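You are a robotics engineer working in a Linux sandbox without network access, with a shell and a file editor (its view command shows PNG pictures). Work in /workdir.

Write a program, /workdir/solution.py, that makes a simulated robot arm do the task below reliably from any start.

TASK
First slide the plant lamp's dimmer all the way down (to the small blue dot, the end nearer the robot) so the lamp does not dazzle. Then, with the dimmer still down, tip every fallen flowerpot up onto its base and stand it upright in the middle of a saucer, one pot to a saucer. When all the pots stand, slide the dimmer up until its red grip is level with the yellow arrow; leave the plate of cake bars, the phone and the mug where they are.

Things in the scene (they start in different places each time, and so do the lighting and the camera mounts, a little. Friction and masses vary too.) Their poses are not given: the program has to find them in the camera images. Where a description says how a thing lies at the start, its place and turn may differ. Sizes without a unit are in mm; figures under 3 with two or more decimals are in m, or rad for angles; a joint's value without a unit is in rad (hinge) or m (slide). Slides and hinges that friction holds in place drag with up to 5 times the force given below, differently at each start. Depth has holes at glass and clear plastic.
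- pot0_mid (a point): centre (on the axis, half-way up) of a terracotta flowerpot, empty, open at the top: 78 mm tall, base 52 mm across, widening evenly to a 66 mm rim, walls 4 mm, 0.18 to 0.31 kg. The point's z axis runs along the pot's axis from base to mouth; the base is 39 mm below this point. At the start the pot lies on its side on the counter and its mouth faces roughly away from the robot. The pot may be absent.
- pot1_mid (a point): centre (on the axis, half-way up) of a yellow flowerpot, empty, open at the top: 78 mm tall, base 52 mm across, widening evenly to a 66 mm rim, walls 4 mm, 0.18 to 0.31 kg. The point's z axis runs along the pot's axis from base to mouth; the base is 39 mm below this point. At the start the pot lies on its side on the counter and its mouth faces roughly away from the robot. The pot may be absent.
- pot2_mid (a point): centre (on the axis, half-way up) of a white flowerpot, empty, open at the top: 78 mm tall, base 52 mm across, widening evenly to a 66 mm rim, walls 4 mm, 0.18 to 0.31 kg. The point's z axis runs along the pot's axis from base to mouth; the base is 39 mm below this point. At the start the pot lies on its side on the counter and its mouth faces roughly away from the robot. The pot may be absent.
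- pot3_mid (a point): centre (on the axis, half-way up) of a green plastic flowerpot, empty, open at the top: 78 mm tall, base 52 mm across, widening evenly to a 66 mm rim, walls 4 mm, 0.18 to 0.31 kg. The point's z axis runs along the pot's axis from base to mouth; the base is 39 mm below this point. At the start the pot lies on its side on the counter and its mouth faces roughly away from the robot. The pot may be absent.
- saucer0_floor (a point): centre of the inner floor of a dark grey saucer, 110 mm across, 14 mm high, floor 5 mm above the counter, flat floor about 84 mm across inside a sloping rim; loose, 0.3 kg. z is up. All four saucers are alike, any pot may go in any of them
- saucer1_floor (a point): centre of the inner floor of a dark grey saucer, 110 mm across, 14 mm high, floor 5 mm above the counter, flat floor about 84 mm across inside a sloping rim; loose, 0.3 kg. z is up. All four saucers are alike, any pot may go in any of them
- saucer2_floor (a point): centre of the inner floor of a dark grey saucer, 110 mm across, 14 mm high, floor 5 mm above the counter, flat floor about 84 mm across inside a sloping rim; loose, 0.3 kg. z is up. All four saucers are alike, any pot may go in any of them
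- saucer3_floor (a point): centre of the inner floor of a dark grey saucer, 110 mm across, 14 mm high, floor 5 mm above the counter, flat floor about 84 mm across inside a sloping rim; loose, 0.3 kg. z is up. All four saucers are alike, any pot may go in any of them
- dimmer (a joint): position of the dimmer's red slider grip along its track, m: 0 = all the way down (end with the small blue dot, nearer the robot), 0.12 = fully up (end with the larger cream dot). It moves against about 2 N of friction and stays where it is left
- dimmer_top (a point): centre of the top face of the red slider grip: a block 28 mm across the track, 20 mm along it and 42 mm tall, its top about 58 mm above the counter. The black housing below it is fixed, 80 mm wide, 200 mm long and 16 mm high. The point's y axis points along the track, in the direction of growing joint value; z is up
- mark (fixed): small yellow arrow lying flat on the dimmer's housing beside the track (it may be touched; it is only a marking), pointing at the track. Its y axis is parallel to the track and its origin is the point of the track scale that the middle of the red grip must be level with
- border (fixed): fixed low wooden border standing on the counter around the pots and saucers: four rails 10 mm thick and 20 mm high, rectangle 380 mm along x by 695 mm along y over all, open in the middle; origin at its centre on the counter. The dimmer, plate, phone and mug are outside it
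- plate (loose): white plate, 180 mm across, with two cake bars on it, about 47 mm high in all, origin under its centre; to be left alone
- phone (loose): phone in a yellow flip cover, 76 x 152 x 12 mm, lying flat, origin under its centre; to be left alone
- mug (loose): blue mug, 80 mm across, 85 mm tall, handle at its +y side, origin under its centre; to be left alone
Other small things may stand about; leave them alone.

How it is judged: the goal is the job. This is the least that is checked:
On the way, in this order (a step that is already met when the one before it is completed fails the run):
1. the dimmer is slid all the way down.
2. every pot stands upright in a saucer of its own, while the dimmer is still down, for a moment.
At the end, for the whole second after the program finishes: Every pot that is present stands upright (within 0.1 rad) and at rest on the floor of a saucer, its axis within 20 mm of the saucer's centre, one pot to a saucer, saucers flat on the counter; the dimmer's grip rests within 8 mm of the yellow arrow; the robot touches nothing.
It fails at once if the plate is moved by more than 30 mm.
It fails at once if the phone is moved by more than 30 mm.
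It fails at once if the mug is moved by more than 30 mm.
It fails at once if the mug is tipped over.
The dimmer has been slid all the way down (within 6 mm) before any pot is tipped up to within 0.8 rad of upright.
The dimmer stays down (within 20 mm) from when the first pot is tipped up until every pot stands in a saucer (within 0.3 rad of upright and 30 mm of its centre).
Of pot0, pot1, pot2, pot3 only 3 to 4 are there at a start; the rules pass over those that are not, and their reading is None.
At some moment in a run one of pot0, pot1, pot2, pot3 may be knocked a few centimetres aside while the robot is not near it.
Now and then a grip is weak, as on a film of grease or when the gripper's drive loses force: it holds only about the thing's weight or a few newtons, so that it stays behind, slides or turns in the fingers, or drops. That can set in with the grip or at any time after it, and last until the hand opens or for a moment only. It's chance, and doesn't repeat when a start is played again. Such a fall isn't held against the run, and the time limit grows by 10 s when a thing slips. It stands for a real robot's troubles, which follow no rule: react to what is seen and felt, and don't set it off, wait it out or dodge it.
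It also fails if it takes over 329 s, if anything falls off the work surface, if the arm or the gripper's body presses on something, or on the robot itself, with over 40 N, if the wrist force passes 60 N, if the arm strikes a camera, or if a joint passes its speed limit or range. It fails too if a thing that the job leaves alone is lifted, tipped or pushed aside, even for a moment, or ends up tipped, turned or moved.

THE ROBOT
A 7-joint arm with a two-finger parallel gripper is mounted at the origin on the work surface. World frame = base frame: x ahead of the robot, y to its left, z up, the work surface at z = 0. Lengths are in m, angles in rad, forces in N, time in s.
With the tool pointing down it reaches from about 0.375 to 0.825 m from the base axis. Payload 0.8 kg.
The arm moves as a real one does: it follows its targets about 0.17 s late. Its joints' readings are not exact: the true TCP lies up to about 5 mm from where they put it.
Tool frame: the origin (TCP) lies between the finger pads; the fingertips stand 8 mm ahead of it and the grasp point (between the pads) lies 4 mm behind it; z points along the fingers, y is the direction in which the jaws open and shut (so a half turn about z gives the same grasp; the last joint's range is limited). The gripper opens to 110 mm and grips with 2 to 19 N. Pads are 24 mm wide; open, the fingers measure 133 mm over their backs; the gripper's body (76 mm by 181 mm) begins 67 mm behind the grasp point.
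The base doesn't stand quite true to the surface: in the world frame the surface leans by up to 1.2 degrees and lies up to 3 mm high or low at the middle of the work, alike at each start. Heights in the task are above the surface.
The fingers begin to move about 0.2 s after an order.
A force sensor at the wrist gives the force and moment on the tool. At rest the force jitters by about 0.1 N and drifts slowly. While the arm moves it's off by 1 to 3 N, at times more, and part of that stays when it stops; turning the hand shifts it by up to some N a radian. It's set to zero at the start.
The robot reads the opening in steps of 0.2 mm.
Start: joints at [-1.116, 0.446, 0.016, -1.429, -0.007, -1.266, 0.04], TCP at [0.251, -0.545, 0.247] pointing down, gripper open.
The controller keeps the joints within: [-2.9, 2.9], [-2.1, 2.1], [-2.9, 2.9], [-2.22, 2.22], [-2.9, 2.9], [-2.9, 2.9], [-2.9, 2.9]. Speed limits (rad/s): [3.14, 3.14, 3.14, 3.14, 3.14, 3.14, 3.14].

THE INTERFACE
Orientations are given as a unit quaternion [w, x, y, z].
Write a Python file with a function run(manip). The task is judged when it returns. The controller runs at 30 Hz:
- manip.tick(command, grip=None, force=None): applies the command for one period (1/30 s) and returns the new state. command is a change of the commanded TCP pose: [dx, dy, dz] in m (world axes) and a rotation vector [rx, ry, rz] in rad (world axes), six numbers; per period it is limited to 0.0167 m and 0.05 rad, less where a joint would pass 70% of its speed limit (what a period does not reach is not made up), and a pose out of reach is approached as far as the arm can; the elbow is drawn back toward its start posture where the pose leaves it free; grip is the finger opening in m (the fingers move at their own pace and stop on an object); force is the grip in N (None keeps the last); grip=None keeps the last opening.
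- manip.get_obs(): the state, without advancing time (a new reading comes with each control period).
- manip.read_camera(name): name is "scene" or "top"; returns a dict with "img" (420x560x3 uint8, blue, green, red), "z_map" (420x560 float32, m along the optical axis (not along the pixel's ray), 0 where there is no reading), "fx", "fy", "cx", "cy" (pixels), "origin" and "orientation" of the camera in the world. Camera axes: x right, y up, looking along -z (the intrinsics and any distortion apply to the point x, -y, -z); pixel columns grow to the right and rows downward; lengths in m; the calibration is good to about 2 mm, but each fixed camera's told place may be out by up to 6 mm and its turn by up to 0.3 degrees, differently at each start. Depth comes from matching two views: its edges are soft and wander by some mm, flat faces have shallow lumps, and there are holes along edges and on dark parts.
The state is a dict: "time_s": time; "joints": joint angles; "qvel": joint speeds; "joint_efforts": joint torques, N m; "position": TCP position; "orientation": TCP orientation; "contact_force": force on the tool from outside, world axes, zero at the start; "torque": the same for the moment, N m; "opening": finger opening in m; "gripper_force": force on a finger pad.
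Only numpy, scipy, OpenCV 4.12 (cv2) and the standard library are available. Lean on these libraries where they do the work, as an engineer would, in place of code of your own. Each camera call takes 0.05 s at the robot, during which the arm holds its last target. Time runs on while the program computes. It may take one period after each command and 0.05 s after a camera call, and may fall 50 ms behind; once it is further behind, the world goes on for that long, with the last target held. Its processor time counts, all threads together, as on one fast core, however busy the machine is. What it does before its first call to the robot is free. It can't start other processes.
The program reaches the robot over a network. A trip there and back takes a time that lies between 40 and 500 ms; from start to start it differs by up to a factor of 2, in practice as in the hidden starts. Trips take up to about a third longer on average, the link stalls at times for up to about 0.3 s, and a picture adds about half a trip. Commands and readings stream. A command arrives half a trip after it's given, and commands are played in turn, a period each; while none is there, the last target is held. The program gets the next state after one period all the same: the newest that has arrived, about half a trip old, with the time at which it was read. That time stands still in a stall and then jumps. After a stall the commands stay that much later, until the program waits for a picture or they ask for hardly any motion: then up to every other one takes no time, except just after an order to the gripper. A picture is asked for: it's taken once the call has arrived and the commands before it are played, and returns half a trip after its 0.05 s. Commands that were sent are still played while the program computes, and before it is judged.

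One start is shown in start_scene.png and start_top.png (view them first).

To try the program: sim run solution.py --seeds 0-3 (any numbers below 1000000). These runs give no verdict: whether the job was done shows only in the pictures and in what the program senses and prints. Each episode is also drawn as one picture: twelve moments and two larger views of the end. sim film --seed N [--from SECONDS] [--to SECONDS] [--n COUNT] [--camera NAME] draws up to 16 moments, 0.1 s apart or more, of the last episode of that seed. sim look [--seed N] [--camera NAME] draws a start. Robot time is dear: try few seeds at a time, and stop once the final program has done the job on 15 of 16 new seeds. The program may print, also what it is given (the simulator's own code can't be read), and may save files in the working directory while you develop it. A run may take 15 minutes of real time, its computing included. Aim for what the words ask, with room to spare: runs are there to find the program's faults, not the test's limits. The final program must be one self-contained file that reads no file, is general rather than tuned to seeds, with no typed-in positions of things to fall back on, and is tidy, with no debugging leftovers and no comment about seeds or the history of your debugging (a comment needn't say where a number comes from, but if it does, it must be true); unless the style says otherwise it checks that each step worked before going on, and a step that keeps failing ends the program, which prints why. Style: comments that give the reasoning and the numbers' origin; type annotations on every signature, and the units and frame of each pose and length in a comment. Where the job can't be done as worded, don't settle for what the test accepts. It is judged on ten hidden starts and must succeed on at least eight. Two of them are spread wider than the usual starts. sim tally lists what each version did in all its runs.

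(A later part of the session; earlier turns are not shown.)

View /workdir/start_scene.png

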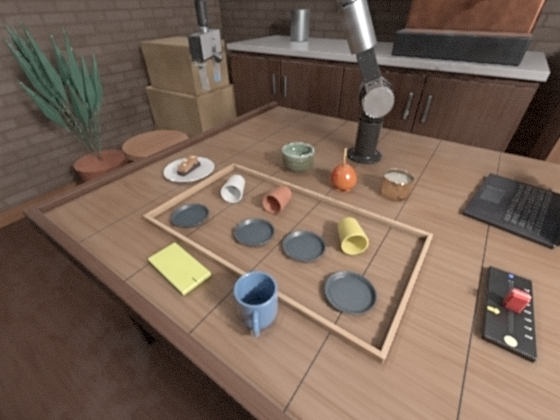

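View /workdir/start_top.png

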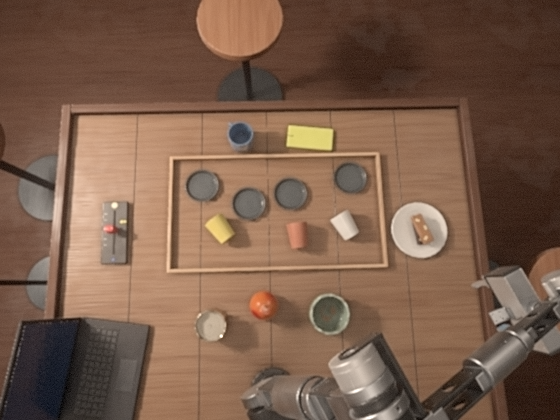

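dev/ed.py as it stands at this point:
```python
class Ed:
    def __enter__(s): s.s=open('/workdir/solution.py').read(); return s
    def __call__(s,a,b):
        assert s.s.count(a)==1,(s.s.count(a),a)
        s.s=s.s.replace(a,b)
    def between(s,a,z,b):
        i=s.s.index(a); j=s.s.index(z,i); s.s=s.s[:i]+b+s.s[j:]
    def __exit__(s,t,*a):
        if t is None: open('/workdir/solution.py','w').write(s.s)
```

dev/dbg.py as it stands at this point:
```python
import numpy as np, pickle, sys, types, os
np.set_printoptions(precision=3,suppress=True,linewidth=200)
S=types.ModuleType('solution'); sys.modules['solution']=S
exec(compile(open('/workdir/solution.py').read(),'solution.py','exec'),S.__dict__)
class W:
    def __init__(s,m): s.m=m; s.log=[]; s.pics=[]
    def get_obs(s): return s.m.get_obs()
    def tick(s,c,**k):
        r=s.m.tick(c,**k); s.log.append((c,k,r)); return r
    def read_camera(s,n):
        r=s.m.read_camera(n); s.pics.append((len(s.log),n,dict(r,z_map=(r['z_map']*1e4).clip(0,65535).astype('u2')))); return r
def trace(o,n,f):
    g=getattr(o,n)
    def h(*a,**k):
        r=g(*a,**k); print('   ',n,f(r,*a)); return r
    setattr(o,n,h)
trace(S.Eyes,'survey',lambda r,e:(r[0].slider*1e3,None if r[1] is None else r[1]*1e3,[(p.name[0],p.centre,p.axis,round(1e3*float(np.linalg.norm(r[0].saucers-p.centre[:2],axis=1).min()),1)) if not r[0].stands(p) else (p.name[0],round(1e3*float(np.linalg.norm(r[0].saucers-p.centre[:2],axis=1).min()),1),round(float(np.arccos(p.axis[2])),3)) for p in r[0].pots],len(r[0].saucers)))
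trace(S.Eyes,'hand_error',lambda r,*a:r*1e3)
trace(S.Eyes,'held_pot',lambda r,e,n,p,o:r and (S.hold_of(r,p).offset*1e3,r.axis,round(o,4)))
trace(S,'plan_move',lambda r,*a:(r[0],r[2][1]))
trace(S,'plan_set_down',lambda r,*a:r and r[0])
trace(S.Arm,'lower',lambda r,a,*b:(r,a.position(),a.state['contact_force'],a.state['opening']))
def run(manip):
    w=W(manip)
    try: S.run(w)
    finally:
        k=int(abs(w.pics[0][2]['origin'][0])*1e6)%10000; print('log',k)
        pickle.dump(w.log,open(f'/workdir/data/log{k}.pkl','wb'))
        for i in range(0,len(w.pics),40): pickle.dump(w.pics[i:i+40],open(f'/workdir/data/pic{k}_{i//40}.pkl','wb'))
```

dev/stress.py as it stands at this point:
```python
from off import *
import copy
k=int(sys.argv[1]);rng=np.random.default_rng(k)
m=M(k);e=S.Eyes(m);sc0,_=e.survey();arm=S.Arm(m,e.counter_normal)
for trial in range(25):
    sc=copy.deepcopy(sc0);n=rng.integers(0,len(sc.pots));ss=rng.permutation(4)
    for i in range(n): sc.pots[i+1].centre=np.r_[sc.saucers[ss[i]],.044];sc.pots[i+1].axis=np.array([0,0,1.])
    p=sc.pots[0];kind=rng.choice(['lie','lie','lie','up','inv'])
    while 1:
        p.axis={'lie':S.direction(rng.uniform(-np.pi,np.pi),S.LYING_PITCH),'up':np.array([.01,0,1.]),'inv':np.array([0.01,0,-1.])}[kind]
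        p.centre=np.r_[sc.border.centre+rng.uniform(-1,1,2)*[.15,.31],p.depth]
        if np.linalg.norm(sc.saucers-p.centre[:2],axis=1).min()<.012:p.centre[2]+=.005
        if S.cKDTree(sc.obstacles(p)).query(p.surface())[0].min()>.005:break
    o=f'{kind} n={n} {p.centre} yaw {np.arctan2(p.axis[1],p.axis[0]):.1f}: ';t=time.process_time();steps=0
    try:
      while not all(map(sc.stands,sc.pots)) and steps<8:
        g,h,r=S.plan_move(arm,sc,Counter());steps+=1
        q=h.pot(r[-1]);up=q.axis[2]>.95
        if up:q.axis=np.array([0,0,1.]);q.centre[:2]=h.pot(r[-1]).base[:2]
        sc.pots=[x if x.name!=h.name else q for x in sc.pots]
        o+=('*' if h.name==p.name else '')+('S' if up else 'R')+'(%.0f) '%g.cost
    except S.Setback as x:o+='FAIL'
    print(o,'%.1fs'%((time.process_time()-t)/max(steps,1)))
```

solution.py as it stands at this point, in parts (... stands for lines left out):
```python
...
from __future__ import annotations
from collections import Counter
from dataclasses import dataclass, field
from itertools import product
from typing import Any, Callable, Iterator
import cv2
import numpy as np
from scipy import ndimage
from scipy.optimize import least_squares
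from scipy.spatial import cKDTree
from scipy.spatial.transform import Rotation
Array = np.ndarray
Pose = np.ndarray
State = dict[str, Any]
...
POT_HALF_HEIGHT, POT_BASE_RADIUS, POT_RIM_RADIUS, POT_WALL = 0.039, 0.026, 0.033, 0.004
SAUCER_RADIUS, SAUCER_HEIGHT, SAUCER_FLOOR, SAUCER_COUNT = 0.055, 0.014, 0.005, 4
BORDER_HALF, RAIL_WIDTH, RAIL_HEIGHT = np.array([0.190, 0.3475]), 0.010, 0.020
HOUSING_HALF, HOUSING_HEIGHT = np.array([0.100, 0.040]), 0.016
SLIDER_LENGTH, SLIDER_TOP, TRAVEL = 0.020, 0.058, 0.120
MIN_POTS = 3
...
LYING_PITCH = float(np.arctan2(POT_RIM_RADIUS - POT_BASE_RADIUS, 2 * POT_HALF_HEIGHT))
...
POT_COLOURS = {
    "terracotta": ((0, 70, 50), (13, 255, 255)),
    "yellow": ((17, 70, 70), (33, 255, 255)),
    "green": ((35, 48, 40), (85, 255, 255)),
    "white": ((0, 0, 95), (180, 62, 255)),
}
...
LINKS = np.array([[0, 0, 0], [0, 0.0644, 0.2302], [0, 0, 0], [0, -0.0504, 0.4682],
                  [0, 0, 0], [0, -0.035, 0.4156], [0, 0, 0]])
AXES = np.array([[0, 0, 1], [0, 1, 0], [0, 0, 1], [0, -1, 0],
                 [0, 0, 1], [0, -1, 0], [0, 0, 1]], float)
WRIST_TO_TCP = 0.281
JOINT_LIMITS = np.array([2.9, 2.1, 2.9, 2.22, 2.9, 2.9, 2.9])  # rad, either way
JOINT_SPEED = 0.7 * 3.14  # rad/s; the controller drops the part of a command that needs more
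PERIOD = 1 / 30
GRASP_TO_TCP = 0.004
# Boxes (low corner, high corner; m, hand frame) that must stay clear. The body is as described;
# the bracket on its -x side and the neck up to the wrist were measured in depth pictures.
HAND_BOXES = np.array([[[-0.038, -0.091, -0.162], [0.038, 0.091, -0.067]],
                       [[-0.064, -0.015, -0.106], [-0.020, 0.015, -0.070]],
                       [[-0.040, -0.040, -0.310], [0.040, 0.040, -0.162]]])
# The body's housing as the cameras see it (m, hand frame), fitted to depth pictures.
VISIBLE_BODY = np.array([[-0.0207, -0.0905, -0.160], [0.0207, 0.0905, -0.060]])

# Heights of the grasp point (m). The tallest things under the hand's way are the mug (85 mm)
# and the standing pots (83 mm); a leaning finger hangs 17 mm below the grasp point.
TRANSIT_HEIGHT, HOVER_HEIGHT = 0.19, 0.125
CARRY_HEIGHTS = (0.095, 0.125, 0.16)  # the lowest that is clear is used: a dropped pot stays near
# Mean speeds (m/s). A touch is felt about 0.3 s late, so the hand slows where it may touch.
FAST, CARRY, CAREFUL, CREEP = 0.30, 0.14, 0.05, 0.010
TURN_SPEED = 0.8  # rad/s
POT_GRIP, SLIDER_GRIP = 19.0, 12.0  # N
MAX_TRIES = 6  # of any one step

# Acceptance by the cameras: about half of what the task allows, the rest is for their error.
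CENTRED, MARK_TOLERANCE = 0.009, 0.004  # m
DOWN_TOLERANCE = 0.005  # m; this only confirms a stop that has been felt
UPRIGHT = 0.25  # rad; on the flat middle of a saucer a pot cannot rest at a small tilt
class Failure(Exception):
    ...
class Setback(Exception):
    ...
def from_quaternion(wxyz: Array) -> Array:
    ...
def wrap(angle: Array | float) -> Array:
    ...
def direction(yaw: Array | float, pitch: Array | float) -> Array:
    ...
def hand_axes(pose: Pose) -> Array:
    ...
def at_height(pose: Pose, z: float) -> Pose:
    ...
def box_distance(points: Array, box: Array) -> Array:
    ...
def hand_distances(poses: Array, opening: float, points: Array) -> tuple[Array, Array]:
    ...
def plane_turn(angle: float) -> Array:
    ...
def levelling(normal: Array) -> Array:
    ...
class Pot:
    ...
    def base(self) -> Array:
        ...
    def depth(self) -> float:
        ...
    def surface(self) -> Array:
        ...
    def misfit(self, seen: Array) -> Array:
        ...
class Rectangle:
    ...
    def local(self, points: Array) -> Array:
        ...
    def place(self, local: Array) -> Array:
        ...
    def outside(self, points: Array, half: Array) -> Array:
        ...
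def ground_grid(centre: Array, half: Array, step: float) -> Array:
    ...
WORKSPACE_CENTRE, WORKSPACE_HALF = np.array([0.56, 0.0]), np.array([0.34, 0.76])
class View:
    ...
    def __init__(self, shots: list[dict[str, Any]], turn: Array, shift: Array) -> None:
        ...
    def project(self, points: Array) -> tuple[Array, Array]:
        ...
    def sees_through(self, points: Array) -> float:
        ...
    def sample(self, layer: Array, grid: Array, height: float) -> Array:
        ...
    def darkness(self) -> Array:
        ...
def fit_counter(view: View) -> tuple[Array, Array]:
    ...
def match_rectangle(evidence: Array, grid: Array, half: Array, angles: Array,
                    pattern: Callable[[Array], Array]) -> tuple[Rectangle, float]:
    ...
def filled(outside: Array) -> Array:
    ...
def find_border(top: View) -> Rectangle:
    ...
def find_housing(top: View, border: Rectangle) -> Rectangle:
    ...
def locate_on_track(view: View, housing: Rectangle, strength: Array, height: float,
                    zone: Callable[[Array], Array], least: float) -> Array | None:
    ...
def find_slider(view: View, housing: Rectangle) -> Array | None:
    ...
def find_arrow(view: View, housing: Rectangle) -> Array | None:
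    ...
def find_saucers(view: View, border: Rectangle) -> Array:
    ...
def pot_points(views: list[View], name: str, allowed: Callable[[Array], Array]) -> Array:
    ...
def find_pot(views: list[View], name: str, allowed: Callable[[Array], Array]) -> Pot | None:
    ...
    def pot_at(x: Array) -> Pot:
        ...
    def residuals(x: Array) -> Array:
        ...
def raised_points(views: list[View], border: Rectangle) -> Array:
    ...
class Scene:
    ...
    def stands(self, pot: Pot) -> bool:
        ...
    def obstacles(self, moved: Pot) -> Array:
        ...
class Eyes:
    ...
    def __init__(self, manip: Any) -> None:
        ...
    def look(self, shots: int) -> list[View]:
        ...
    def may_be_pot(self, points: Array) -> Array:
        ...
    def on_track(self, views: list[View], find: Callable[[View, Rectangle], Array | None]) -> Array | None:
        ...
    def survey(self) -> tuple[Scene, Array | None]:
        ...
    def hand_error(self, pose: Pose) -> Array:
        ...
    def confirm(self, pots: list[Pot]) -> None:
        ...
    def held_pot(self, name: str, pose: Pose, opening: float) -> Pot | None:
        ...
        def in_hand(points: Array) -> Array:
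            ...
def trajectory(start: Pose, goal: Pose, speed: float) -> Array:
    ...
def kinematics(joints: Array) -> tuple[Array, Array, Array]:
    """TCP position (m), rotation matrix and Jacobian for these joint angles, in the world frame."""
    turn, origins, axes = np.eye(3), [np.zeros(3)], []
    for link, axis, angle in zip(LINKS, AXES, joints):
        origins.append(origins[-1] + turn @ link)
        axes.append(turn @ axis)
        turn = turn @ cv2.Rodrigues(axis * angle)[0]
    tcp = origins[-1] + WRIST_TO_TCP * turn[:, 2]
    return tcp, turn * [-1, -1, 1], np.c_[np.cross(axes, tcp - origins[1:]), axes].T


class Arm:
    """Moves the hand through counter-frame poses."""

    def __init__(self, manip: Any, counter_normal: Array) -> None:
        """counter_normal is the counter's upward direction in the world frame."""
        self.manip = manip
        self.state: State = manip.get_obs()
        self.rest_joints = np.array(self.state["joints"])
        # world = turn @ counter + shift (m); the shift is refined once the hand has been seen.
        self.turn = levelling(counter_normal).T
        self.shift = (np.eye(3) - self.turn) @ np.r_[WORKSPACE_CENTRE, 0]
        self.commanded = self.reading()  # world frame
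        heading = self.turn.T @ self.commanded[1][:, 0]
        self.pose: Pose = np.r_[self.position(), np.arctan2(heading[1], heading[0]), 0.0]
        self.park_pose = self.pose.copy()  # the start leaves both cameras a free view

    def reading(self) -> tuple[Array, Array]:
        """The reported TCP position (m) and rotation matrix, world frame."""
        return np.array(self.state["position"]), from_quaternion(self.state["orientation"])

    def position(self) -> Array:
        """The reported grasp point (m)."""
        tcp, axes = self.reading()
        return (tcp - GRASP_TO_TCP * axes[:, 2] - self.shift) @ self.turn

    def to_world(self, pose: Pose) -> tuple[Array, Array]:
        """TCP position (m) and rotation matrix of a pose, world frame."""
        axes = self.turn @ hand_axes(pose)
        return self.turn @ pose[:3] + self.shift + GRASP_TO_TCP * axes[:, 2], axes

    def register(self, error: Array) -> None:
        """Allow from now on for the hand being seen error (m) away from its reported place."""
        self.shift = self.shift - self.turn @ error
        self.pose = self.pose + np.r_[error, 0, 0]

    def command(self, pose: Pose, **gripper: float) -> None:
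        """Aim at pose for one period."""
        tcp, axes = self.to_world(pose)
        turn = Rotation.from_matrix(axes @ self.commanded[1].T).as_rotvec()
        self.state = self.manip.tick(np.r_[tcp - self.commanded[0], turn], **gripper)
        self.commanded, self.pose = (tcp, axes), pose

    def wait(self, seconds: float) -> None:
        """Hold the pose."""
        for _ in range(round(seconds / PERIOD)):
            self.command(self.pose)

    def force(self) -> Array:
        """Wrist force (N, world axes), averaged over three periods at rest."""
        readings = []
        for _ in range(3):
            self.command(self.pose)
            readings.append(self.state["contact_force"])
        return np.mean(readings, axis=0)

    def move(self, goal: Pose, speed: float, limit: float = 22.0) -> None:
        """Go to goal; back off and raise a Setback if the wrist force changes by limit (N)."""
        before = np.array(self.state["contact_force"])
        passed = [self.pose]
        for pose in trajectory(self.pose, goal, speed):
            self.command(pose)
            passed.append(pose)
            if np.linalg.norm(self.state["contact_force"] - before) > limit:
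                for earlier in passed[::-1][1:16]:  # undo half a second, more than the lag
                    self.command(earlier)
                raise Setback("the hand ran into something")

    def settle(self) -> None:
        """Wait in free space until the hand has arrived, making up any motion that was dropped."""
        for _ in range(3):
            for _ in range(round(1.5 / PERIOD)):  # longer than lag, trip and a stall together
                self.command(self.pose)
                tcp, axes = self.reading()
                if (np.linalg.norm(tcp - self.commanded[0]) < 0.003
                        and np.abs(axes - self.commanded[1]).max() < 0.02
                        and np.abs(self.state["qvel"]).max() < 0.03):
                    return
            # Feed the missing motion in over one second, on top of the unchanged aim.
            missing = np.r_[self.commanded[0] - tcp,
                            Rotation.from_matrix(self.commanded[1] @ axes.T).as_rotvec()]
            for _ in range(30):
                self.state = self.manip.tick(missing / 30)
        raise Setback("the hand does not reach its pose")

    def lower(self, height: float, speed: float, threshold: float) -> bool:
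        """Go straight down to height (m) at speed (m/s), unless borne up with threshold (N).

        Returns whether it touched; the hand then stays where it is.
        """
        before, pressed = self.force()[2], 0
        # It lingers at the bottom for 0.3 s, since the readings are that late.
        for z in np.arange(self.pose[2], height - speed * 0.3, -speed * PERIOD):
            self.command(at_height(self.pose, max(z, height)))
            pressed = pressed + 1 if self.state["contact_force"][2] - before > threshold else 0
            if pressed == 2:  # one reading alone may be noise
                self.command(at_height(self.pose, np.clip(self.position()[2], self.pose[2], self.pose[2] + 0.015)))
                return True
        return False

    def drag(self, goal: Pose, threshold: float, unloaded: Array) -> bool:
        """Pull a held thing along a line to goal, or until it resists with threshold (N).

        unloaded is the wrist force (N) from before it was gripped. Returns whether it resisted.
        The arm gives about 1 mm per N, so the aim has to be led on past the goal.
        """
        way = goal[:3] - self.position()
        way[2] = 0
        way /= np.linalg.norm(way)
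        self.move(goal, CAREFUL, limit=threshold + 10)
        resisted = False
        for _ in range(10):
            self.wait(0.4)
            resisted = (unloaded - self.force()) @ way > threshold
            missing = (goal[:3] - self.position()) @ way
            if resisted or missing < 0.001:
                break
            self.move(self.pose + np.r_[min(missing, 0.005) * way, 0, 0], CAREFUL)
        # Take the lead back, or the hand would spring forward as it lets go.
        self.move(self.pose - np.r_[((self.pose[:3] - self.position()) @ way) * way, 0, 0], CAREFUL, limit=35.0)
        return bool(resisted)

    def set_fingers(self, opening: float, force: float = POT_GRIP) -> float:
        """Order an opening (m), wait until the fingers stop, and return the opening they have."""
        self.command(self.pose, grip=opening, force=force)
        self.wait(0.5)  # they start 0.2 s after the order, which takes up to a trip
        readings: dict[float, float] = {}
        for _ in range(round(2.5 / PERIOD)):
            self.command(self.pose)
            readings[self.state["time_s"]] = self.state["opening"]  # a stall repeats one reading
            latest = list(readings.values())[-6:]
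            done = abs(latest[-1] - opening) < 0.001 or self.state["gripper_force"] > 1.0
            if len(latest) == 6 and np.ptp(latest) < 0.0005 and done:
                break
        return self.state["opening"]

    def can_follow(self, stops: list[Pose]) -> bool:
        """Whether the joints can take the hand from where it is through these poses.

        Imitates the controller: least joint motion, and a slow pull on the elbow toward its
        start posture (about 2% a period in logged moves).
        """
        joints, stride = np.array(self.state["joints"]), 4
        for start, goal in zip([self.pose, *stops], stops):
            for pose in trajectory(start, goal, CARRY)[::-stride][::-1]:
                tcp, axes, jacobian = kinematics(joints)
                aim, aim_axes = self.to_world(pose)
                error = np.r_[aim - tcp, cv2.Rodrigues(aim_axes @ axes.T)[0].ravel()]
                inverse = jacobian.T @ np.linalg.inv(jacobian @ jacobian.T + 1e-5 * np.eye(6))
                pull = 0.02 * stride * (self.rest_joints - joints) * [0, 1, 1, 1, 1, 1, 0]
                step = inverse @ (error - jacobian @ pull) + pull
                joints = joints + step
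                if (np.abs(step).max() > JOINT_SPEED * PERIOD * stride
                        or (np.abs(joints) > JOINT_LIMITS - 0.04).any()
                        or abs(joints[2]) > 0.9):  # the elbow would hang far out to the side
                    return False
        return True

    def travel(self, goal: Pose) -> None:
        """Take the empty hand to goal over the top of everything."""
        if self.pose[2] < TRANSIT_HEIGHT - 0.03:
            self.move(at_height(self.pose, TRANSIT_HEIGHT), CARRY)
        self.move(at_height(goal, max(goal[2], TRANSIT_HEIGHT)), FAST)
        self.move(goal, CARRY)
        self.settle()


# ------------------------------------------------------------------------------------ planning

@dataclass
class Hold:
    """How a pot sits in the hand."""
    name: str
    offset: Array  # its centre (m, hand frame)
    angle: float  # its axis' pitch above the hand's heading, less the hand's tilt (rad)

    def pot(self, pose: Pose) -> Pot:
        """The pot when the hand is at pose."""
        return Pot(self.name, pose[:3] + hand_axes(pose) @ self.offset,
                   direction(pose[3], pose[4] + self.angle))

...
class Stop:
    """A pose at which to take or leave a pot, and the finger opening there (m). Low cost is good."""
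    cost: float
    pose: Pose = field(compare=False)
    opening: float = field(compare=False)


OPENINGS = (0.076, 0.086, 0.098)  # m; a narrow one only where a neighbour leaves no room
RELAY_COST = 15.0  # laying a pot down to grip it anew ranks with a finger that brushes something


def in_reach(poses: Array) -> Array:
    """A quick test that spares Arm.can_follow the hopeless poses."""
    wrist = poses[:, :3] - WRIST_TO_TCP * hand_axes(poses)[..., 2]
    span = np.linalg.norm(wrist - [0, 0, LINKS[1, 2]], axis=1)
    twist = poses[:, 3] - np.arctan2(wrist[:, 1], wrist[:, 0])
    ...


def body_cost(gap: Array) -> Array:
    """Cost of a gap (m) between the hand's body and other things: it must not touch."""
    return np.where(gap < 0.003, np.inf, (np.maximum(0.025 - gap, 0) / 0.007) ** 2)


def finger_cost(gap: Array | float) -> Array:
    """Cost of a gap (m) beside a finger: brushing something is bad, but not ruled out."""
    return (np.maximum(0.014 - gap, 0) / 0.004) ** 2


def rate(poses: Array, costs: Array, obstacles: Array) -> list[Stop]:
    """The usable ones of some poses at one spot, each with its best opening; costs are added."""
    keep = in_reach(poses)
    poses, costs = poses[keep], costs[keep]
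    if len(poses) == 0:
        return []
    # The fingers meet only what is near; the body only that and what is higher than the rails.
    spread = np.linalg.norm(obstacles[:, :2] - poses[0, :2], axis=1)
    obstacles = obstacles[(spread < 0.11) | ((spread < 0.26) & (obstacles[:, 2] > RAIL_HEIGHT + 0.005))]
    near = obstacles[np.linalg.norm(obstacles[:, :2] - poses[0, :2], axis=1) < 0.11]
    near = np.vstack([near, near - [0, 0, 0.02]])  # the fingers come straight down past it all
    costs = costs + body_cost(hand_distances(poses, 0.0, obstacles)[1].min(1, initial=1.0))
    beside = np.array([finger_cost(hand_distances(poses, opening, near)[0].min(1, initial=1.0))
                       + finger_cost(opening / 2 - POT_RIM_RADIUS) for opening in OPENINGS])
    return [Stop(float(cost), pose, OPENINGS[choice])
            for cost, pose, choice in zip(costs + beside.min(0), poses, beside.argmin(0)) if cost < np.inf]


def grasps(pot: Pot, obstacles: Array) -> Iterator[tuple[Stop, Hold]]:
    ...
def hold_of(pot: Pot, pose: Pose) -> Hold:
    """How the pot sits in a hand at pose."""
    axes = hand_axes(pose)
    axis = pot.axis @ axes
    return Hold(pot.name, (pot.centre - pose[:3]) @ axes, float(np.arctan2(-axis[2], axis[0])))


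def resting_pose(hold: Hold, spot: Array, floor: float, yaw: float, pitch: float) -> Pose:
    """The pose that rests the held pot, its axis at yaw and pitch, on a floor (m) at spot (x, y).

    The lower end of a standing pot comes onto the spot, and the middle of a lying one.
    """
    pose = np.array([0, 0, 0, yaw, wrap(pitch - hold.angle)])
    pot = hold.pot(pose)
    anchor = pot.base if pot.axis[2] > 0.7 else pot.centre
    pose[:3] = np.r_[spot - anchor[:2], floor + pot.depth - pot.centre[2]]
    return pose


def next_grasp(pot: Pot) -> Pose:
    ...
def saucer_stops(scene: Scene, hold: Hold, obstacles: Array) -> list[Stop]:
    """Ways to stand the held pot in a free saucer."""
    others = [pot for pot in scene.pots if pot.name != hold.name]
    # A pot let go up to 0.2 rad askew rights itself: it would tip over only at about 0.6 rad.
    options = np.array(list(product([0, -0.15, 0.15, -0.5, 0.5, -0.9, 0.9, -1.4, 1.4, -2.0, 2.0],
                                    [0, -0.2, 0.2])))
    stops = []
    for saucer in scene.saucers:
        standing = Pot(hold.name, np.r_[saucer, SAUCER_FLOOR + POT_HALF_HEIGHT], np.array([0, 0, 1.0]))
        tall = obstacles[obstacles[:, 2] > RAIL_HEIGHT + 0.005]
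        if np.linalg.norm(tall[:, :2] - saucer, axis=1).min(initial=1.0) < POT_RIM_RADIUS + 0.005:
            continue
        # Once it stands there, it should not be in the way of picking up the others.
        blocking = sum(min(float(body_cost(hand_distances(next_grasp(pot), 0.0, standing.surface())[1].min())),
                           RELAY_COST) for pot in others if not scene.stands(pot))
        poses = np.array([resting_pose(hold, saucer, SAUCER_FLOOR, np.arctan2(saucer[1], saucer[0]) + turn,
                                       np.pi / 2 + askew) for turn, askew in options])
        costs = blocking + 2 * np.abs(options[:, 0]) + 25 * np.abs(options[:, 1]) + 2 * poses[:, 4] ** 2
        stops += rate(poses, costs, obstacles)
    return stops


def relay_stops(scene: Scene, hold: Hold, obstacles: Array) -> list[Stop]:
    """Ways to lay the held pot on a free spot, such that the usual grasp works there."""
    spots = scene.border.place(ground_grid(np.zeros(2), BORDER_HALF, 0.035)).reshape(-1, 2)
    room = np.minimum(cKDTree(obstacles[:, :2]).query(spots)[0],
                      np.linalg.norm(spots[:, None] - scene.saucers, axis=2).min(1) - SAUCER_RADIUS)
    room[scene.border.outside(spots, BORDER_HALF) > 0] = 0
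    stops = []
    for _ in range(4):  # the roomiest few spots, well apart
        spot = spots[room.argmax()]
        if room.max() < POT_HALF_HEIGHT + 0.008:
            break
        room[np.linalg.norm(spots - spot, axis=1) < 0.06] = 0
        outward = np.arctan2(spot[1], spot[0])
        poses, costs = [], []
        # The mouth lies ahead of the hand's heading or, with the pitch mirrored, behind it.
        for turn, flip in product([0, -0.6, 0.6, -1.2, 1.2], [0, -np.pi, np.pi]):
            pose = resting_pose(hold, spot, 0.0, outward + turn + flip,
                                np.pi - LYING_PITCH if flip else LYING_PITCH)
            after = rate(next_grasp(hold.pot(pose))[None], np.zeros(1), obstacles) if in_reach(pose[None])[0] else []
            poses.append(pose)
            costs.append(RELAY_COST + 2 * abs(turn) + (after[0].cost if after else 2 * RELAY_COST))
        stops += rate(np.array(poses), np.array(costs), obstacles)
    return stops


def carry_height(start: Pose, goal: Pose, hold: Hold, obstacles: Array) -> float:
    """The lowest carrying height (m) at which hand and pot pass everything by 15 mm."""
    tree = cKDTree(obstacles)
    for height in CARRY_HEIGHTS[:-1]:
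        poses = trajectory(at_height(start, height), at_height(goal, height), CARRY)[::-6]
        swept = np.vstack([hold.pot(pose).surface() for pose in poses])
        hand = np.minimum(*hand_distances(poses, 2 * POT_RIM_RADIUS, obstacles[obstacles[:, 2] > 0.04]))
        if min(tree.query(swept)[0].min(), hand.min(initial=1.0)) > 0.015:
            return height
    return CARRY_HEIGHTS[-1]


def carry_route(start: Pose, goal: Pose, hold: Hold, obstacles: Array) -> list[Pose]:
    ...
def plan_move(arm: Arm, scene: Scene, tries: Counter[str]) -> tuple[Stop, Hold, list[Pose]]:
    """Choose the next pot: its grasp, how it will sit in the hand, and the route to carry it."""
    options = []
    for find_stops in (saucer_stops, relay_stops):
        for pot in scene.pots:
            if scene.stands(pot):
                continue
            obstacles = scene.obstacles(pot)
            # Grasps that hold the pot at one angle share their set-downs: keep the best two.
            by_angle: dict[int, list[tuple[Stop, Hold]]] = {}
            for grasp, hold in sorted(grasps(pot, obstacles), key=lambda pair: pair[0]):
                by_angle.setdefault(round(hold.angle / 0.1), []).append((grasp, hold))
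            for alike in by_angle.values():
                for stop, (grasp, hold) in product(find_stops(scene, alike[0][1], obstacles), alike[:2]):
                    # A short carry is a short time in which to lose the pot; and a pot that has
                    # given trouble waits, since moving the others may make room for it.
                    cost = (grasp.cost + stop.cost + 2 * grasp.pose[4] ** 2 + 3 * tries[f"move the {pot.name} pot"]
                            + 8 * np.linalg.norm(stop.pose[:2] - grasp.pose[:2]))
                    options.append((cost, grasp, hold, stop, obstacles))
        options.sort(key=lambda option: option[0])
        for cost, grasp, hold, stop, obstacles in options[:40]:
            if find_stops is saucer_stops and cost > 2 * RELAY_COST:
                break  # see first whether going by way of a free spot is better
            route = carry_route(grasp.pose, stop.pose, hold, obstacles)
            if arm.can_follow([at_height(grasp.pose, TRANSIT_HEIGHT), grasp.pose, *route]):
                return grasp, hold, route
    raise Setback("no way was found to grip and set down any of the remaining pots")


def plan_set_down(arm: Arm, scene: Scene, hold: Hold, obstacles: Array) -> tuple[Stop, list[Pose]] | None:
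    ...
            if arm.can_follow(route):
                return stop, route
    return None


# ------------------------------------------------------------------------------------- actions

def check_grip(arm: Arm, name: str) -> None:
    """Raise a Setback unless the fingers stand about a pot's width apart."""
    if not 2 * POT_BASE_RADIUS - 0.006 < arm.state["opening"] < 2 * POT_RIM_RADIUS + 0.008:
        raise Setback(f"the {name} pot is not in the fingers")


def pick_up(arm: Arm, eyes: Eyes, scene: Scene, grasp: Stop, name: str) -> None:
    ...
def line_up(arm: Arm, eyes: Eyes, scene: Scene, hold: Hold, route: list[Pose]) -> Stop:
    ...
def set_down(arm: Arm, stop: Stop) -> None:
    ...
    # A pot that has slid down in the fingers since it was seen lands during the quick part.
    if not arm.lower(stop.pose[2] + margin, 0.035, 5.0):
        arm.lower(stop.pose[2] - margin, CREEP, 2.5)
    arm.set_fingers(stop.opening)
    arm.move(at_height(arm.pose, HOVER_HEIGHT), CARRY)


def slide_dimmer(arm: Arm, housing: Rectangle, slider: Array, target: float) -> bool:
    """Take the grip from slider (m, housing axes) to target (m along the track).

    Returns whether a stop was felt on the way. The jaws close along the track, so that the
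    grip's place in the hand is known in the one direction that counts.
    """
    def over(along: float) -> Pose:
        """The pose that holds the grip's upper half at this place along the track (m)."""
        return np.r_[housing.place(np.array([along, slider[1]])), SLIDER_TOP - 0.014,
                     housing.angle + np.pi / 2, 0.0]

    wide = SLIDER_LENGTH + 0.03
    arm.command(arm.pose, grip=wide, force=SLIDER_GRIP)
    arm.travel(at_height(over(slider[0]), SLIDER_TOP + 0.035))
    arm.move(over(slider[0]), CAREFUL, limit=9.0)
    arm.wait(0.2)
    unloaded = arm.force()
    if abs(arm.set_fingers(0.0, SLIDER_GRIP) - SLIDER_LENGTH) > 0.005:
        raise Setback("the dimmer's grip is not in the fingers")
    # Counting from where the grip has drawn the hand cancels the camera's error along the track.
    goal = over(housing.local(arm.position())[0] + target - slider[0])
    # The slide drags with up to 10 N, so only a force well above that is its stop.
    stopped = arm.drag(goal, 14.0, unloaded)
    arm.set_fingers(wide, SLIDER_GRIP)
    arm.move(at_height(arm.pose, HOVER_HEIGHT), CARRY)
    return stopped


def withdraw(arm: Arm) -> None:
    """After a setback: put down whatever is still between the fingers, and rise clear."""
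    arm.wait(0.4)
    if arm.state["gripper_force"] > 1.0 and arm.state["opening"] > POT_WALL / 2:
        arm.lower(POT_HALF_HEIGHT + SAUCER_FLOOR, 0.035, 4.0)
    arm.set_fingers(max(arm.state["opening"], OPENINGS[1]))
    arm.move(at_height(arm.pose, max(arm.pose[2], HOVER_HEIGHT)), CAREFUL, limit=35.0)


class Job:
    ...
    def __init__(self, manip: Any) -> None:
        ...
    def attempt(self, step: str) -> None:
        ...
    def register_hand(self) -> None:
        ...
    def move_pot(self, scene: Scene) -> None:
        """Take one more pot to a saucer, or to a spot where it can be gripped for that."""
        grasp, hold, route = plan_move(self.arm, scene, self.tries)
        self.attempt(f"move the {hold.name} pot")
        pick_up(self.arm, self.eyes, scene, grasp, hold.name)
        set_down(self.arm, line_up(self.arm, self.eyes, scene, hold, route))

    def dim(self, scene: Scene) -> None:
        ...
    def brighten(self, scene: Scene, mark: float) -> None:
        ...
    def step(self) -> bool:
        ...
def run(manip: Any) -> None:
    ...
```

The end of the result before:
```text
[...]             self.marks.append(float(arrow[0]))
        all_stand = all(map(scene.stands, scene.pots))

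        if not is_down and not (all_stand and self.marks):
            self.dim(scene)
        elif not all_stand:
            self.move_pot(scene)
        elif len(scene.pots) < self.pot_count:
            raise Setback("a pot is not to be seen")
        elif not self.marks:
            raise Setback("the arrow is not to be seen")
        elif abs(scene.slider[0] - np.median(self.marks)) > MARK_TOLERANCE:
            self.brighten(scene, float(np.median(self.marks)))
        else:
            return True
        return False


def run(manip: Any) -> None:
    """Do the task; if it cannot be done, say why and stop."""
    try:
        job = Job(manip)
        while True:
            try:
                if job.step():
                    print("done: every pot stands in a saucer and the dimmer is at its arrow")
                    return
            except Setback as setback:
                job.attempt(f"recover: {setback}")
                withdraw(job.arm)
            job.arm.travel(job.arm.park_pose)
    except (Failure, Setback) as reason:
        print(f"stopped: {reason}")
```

```bash
cd /workdir/dev; python3 - <<'E'
from ed import Ed
with Ed() as r:
    r('''# Mean speeds (m/s). A touch is felt about 0.3 s late, so the hand slows where it may touch.
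FAST, CARRY, CAREFUL, CREEP = 0.30, 0.14, 0.05, 0.010
''','''# Mean speeds (m/s). A touch is felt about 0.3 s late and the arm presses down with about
# 2.5 N per mm, so coming down on something at DESCENT peaks near half of the allowed 60 N.
FAST, CARRY, CAREFUL, DESCENT, CREEP = 0.30, 0.14, 0.05, 0.03, 0.010
''')
    r('''    angle: float  # its axis' pitch above the hand's heading, less the hand's tilt (rad)

    def pot(self, pose: Pose) -> Pot:
        """The pot when the hand is at pose."""
        return Pot(self.name, pose[:3] + hand_axes(pose) @ self.offset,
                   direction(pose[3], pose[4] + self.angle))
''','''    axis: Array  # its unit axis (hand frame)

    @property
    def endwise(self) -> bool:
        """Whether it is held from base to mouth, rather than across its middle."""
        return bool(abs(self.axis[1]) > 0.7)

    @property
    def width(self) -> float:
        """The room that it takes between the fingers (m)."""
        return 2 * (POT_HALF_HEIGHT if self.endwise else POT_RIM_RADIUS)

    @property
    def angle(self) -> float:
        """The pitch of its axis above the hand's heading, less the hand's tilt (rad)."""
        return float(np.arctan2(-self.axis[2], self.axis[0]))

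    def pot(self, pose: Pose) -> Pot:
        """The pot when the hand is at pose."""
        axes = hand_axes(pose)
        return Pot(self.name, pose[:3] + axes @ self.offset, axes @ self.axis)
''')
    r('''OPENINGS = (0.076, 0.086, 0.098)  # m; a narrow one only where a neighbour leaves no room
RELAY_COST = 15.0  # laying a pot down to grip it anew ranks with a finger that brushes something
''','''SLACKS = (0.005, 0.010, 0.016)  # m between pot and open finger; little only where room is short
RELAY_COST = 15.0  # laying a pot down to grip it anew ranks with the tightest squeeze allowed
''')
    r('''brushing something is bad, but not ruled out."""
    return (np.maximum(0.014 - gap, 0) / 0.004) ** 2''','''it may come closer, since a graze only rolls a pot."""
    return np.where(gap < 0.003, np.inf, (np.maximum(0.014 - gap, 0) / 0.004) ** 2)''')
    r('''def finger_cost(gap: Array | float)''','''def finger_cost(gap: Array | float)''')
    r('''def rate(poses: Array, costs: Array, obstacles: Array) -> list[Stop]:
    """The usable ones of some poses at one spot, each with its best opening; costs are added."""''',
'''def rate(poses: Array, costs: Array, width: float, obstacles: Array) -> list[Stop]:
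    """The usable ones of some poses at one spot, each with its best opening around width (m).

    The cost of their nearness to obstacles is added to the given costs.
    """''')
    r.between("    beside = np.array([finger_cost","def resting_pose",'''    beside = np.array([finger_cost(hand_distances(poses, width + 2 * slack, near)[0].min(1, initial=1.0))
                       + finger_cost(slack) for slack in SLACKS])
    return [Stop(float(cost), pose, width + 2 * SLACKS[choice])
            for cost, pose, choice in zip(costs + beside.min(0), poses, beside.argmin(0)) if cost < np.inf]


def hold_of(pot: Pot, pose: Pose) -> Hold:
    """How the pot sits in a hand at pose."""
    axes = hand_axes(pose)
    hold = Hold(pot.name, (pot.centre - pose[:3]) @ axes, pot.axis @ axes)
    if not hold.endwise:  # the pads square the pot up; any skew is the cameras' error
        hold.axis = direction(0.0, -hold.angle)
    return hold


def grasps(pot: Pot, obstacles: Array) -> Iterator[tuple[Stop, Hold]]:
    """Ways to grip a pot."""
    heading = np.arctan2(pot.axis[1], pot.axis[0])
    if abs(pot.axis[2]) > 0.95:  # on its base or its mouth: round from every side
        yaws = np.arange(-5, 6) * np.pi / 6
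    else:
        yaws = heading + np.array([-np.pi, 0, np.pi])
    # Gripping 7 mm high lets a fingertip pass over a rail or a saucer's rim.
    options = np.array(list(product(yaws, np.radians([-55, -48, -41, -34, -20, 0, 20, 45]), (0, 0.007))))
    # On the mouth's side of the centre of mass, a pot that turns in the fingers turns upright.
    middle = pot.centre + 0.004 * pot.axis
    poses = np.c_[middle + options[:, 2:] * [0, 0, 1], options[:, :2]]
    stops = rate(poses, 3.0 * (options[:, 2] > 0), 2 * POT_RIM_RADIUS, obstacles)
    if abs(pot.axis[2]) < 0.3:
        # With no room at its sides, a lying pot can still be lifted away by its ends. The pads
        # then sit 24 mm above the axis, where they meet both the top of the rim and the base.
        poses = np.array([[*(pot.centre + [0, 0, 0.024]), heading + turn, 0.0]
                          for turn in np.pi * np.array([-1.5, -0.5, 0.5, 1.5])])
        stops += rate(poses, np.full(4, 3.0), 2 * POT_HALF_HEIGHT, obstacles)
    for stop in stops:
        yield stop, hold_of(pot, stop.pose)


''')
    r('''    others = [pot for pot in scene.pots if pot.name != hold.name]
''','''    if hold.endwise:
        return []
    others = [pot for pot in scene.pots if pot.name != hold.name]
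''')
    r("stops += rate(poses, costs, obstacles)","stops += rate(poses, costs, hold.width, obstacles)")
    r.between("        # The mouth lies ahead of the hand's","    return stops\n\n\ndef carry_height",'''        for turn, (side, pitch) in product([0, -0.6, 0.6, -1.2, 1.2], lays):
            pose = resting_pose(hold, spot, 0.0, outward + turn + side, pitch)
            after = rate(next_grasp(hold.pot(pose))[None], np.zeros(1), 2 * POT_RIM_RADIUS, obstacles)
            poses.append(pose)
            costs.append(RELAY_COST + 2 * abs(turn) + (after[0].cost if after else 2 * RELAY_COST))
        stops += rate(np.array(poses), np.array(costs), hold.width, obstacles)
''')
    r('''    room[scene.border.outside(spots, BORDER_HALF) > 0] = 0
''','''    room[scene.border.outside(spots, BORDER_HALF) > 0] = 0
    # How the pot can lie: the hand's heading less the mouth's, and the pitch to go with it (rad).
    if hold.endwise:
        lays = [(np.sign(hold.axis[1]) * np.pi / 2, hold.angle)]
    else:
        lays = [(0.0, LYING_PITCH), (-np.pi, np.pi - LYING_PITCH), (np.pi, np.pi - LYING_PITCH)]
''')
    r("hand_distances(poses, 2 * POT_RIM_RADIUS, obstacles[","hand_distances(poses, hold.width, obstacles[")
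    r.between("            # Grasps that hold the pot at one angle","            route = carry_route(grasp.pose",'''            tried = tries[f"move the {pot.name} pot"]
            # Grasps that hold the pot the same way share their set-downs: keep the best two.
            kinds: dict[tuple[float, ...], list[tuple[Stop, Hold]]] = {}
            for grasp, hold in sorted(grasps(pot, obstacles), key=lambda pair: pair[0]):
                kinds.setdefault(tuple(hold.axis.round(1)), []).append((grasp, hold))
            for alike in kinds.values():
                for stop, (grasp, hold) in product(find_stops(scene, alike[0][1], obstacles), alike[:2]):
                    # A short carry is a short time in which to lose the pot. A pot that has given
                    # trouble waits for the others to make room, and tight grasps lose their appeal.
                    cost = (grasp.cost * (1 + tried) + 3 * tried + stop.cost + 2 * grasp.pose[4] ** 2
                            + 8 * np.linalg.norm(stop.pose[:2] - grasp.pose[:2]))
                    options.append((cost, grasp, hold, stop, obstacles))
        options.sort(key=lambda option: option[0])
        for cost, grasp, hold, stop, obstacles in options[:60]:
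            if find_stops is saucer_stops and cost > 1.5 * RELAY_COST:
                break  # see first whether going by way of a free spot is better
''')
    r.between("def check_grip","def slide_dimmer",'''def check_grip(arm: Arm, hold: Hold) -> None:
    """Raise a Setback unless the fingers stand about as far apart as the pot should keep them."""
    if not -0.020 < arm.state["opening"] - hold.width < 0.008:  # the base is 14 mm narrower
        raise Setback(f"the {hold.name} pot is not in the fingers")


def come_down(arm: Arm, pose: Pose) -> None:
    """Lower the open hand to pose. A fingertip that touches in the last 6 mm does no harm."""
    if arm.lower(pose[2], DESCENT, 6.0) and arm.pose[2] > pose[2] + 0.006:
        raise Setback("a finger came down on something")


def pick_up(arm: Arm, eyes: Eyes, scene: Scene, grasp: Stop, hold: Hold) -> None:
    """Come down over the pot, if nothing has moved since the survey, and grip it."""
    arm.command(arm.pose, grip=grasp.opening, force=POT_GRIP)
    arm.travel(at_height(grasp.pose, HOVER_HEIGHT))
    eyes.confirm(scene.pots)
    come_down(arm, grasp.pose)
    arm.set_fingers(0.0)
    check_grip(arm, hold)


def carry(arm: Arm, hold: Hold, route: list[Pose]) -> None:
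    """Follow a route until the pot hangs above its end."""
    for pose in route[:-1]:
        arm.move(pose, CARRY)
        check_grip(arm, hold)
    arm.settle()


def line_up(arm: Arm, eyes: Eyes, scene: Scene, hold: Hold, route: list[Pose]) -> Stop:
    """Carry the pot over its place, and correct for how it is seen to sit in the fingers."""
    obstacles = scene.obstacles(hold.pot(arm.pose))
    carry(arm, hold, route)
    for _ in range(3):
        pot = eyes.held_pot(hold.name, arm.pose, arm.state["opening"])
        arm.wait(PERIOD)
        check_grip(arm, hold)
        if pot is not None:  # hidden by the hand, it is taken to sit as before
            hold = hold_of(pot, arm.pose)
        plan = plan_set_down(arm, scene, hold, obstacles)
        if plan is None:
            raise Setback(f"the {hold.name} pot has turned too far in the fingers")
        stop, route = plan
        change = stop.pose - arm.pose
        if np.linalg.norm(change[:2]) < 0.025 and np.abs(change[3:]).max() < 0.25:
            break
        carry(arm, hold, route)  # on a larger correction the pot may slide again: look once more
    return stop


def set_down(arm: Arm, stop: Stop) -> None:
    """Lower the pot until it is felt to rest, and let go."""
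    margin = 0.007  # m; more than the error in the pot's measured height
    arm.move(at_height(stop.pose, arm.pose[2]), CAREFUL)
    # A pot that has slid down in the fingers since it was seen lands during the quick part.
    if not arm.lower(stop.pose[2] + margin, DESCENT, 5.0):
        arm.lower(stop.pose[2] - margin, CREEP, 2.5)
    arm.set_fingers(stop.opening)
    arm.move(at_height(arm.pose, HOVER_HEIGHT), CARRY)


''')
    r('''    arm.move(over(slider[0]), CAREFUL, limit=9.0)
    arm.wait(0.2)
''','''    come_down(arm, over(slider[0]))
''')
    r('''        arm.lower(POT_HALF_HEIGHT + SAUCER_FLOOR, 0.035, 4.0)
    arm.set_fingers(max(arm.state["opening"], OPENINGS[1]))
''','''        arm.lower(POT_HALF_HEIGHT + SAUCER_FLOOR, DESCENT, 4.0)
    arm.set_fingers(float(np.clip(arm.state["opening"] + 0.02, 0.085, MAX_OPENING)))
''')
    r("GRASP_TO_TCP = 0.004\n","GRASP_TO_TCP, MAX_OPENING = 0.004, 0.110\n")
    r("scene, grasp, hold.name)","scene, grasp, hold)")
    r('''        self.move(goal, CAREFUL, limit=threshold + 10)
        resisted = False
        for _ in range(10):
''','''        # The last 10 mm go in small steps, so as neither to overshoot nor to ram a stop.
        if (goal[:3] - self.pose[:3]) @ way > 0.010:
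            self.move(goal - np.r_[0.010 * way, 0, 0], CAREFUL, limit=threshold + 10)
        resisted = False
        for _ in range(12):
''')
s=open('dbg.py').read()
open('touch.py','w').write(s.replace("def run(manip):","""
left=[1]; mp=S.Job.move_pot
def odd(job,scene):
    if not left: return mp(job,scene)
    left.pop(); arm=job.arm
    P=sorted(scene.pots,key=lambda p:p.centre[1]); a,b=P[0],P[1]; ya=np.arctan2(a.axis[1],a.axis[0]); yb=np.arctan2(b.axis[1],b.axis[0])
    g=np.r_[a.centre+[0,0,.024],ya+np.pi/2,0.]; h=S.hold_of(a,g)
    goal=np.r_[b.centre+S.direction(yb-np.pi/2,0.)*.069+[0,0,.024],yb+np.pi/2,0.]
    S.pick_up(arm,job.eyes,scene,S.Stop(0,g,.11),h); S.carry(arm,h,[S.at_height(g,.14),S.at_height(goal,.14),goal]); S.set_down(arm,S.Stop(0,goal,.11)); print('   TOUCH',a.name,b.name)
    # do the remaining pots' worth of planning with the pair last, as the planner would
S.Job.move_pot=odd
def run(manip):"""))
E
cd ..; sed -i 's/^for trial in range(25)/for trial in range(22)/; s/^    o=f.{kind}/    if trial%2 and n<len(sc.pots)-1:\n        q=sc.pots[-1];y=np.arctan2(q.axis[1],q.axis[0]);p.axis=q.axis.copy();p.centre=q.centre+S.direction(y+np.pi\/2*np.sign(-q.centre[1]),0.)*.066;kind="pair"\n&/' dev/stress.py
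for k in 2 3 5; do OMP_NUM_THREADS=1 python3 dev/stress.py $k > dev/s$k.txt 2>&1 & done; wait; cat dev/s[235].txt | grep -E "pair|FAIL|Error|R\(|File"
```

View /workdir/pics/part_1_6.png

```text
inv n=2 [0.49  0.238 0.039] yaw 0.0: *R(0) *S(0)  0.9s
pair n=0 [ 0.466 -0.121  0.028] yaw -0.0: S(0) R(3) *S(0) S(0)  0.5s
pair n=0 [ 0.466 -0.121  0.028] yaw -0.0: S(0) R(3) *S(0) S(0)  0.5s
pair n=1 [ 0.466 -0.121  0.028] yaw -0.0: R(3) S(0) *S(0)  0.5s
pair n=1 [ 0.466 -0.121  0.028] yaw -0.0: R(3) *S(0) S(0)  0.4s
pair n=0 [ 0.466 -0.121  0.028] yaw -0.0: S(0) R(3) *S(0) S(0)  0.5s
pair n=1 [ 0.466 -0.121  0.028] yaw -0.0: R(3) S(0) *S(0)  0.5s
lie n=2 [0.468 0.062 0.029] yaw 2.8: *R(0) *S(0)  0.7s
inv n=0 [ 0.452 -0.041  0.039] yaw 0.0: S(0) R(3) S(0) *R(0) *S(0)  0.9s
pair n=1 [ 0.466 -0.121  0.028] yaw -0.0: R(3) S(0) *S(0)  0.5s
pair n=1 [ 0.429 -0.052  0.028] yaw 0.3: *R(3) *S(0) S(0)  0.6s
pair n=1 [ 0.429 -0.052  0.028] yaw 0.3: *R(3) *S(0) S(0)  0.6s
pair n=0 [ 0.429 -0.052  0.028] yaw 0.3: S(0) R(3) S(0) *S(0)  0.5s
pair n=0 [ 0.429 -0.052  0.028] yaw 0.3: S(0) R(3) S(0) *S(0)  0.5s
pair n=0 [ 0.429 -0.052  0.028] yaw 0.3: S(0) R(3) S(0) *S(0)  0.5s
pair n=1 [ 0.429 -0.052  0.028] yaw 0.3: R(3) S(0) *S(0)  0.4s
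pair n=1 [ 0.429 -0.052  0.028] yaw 0.3: R(3) S(0) *S(0)  0.6s
pair n=2 [ 0.53  -0.038  0.028] yaw 0.3: *R(3) *S(0) S(3)  0.2s
pair n=1 [ 0.53  -0.038  0.028] yaw 0.3: S(0) R(3) *S(0) S(0)  0.5s
pair n=2 [ 0.53  -0.038  0.028] yaw 0.3: *R(3) *S(0) S(3)  0.3s
pair n=0 [ 0.53  -0.038  0.028] yaw 0.3: S(0) S(0) R(3) *S(0) S(0)  0.6s
pair n=1 [ 0.53  -0.038  0.028] yaw 0.3: S(0) R(3) S(0) *S(12)  0.4s
pair n=0 [ 0.53  -0.038  0.028] yaw 0.3: S(0) S(0) R(3) *S(0) S(0)  0.7s
inv n=3 [ 0.517 -0.289  0.039] yaw 0.0: *R(0) *S(0)  0.8s
pair n=0 [ 0.53  -0.038  0.028] yaw 0.3: S(0) S(0) R(3) *S(0) S(0)  0.6s
pair n=1 [ 0.53  -0.038  0.028] yaw 0.3: S(0) R(3) *S(0) S(0)  0.5s
pair n=2 [ 0.53  -0.038  0.028] yaw 0.3: *R(3) *S(0) S(3)  0.4s
pair n=1 [ 0.53  -0.038  0.028] yaw 0.3: S(0) R(3) *S(0) S(0)  0.5s
```

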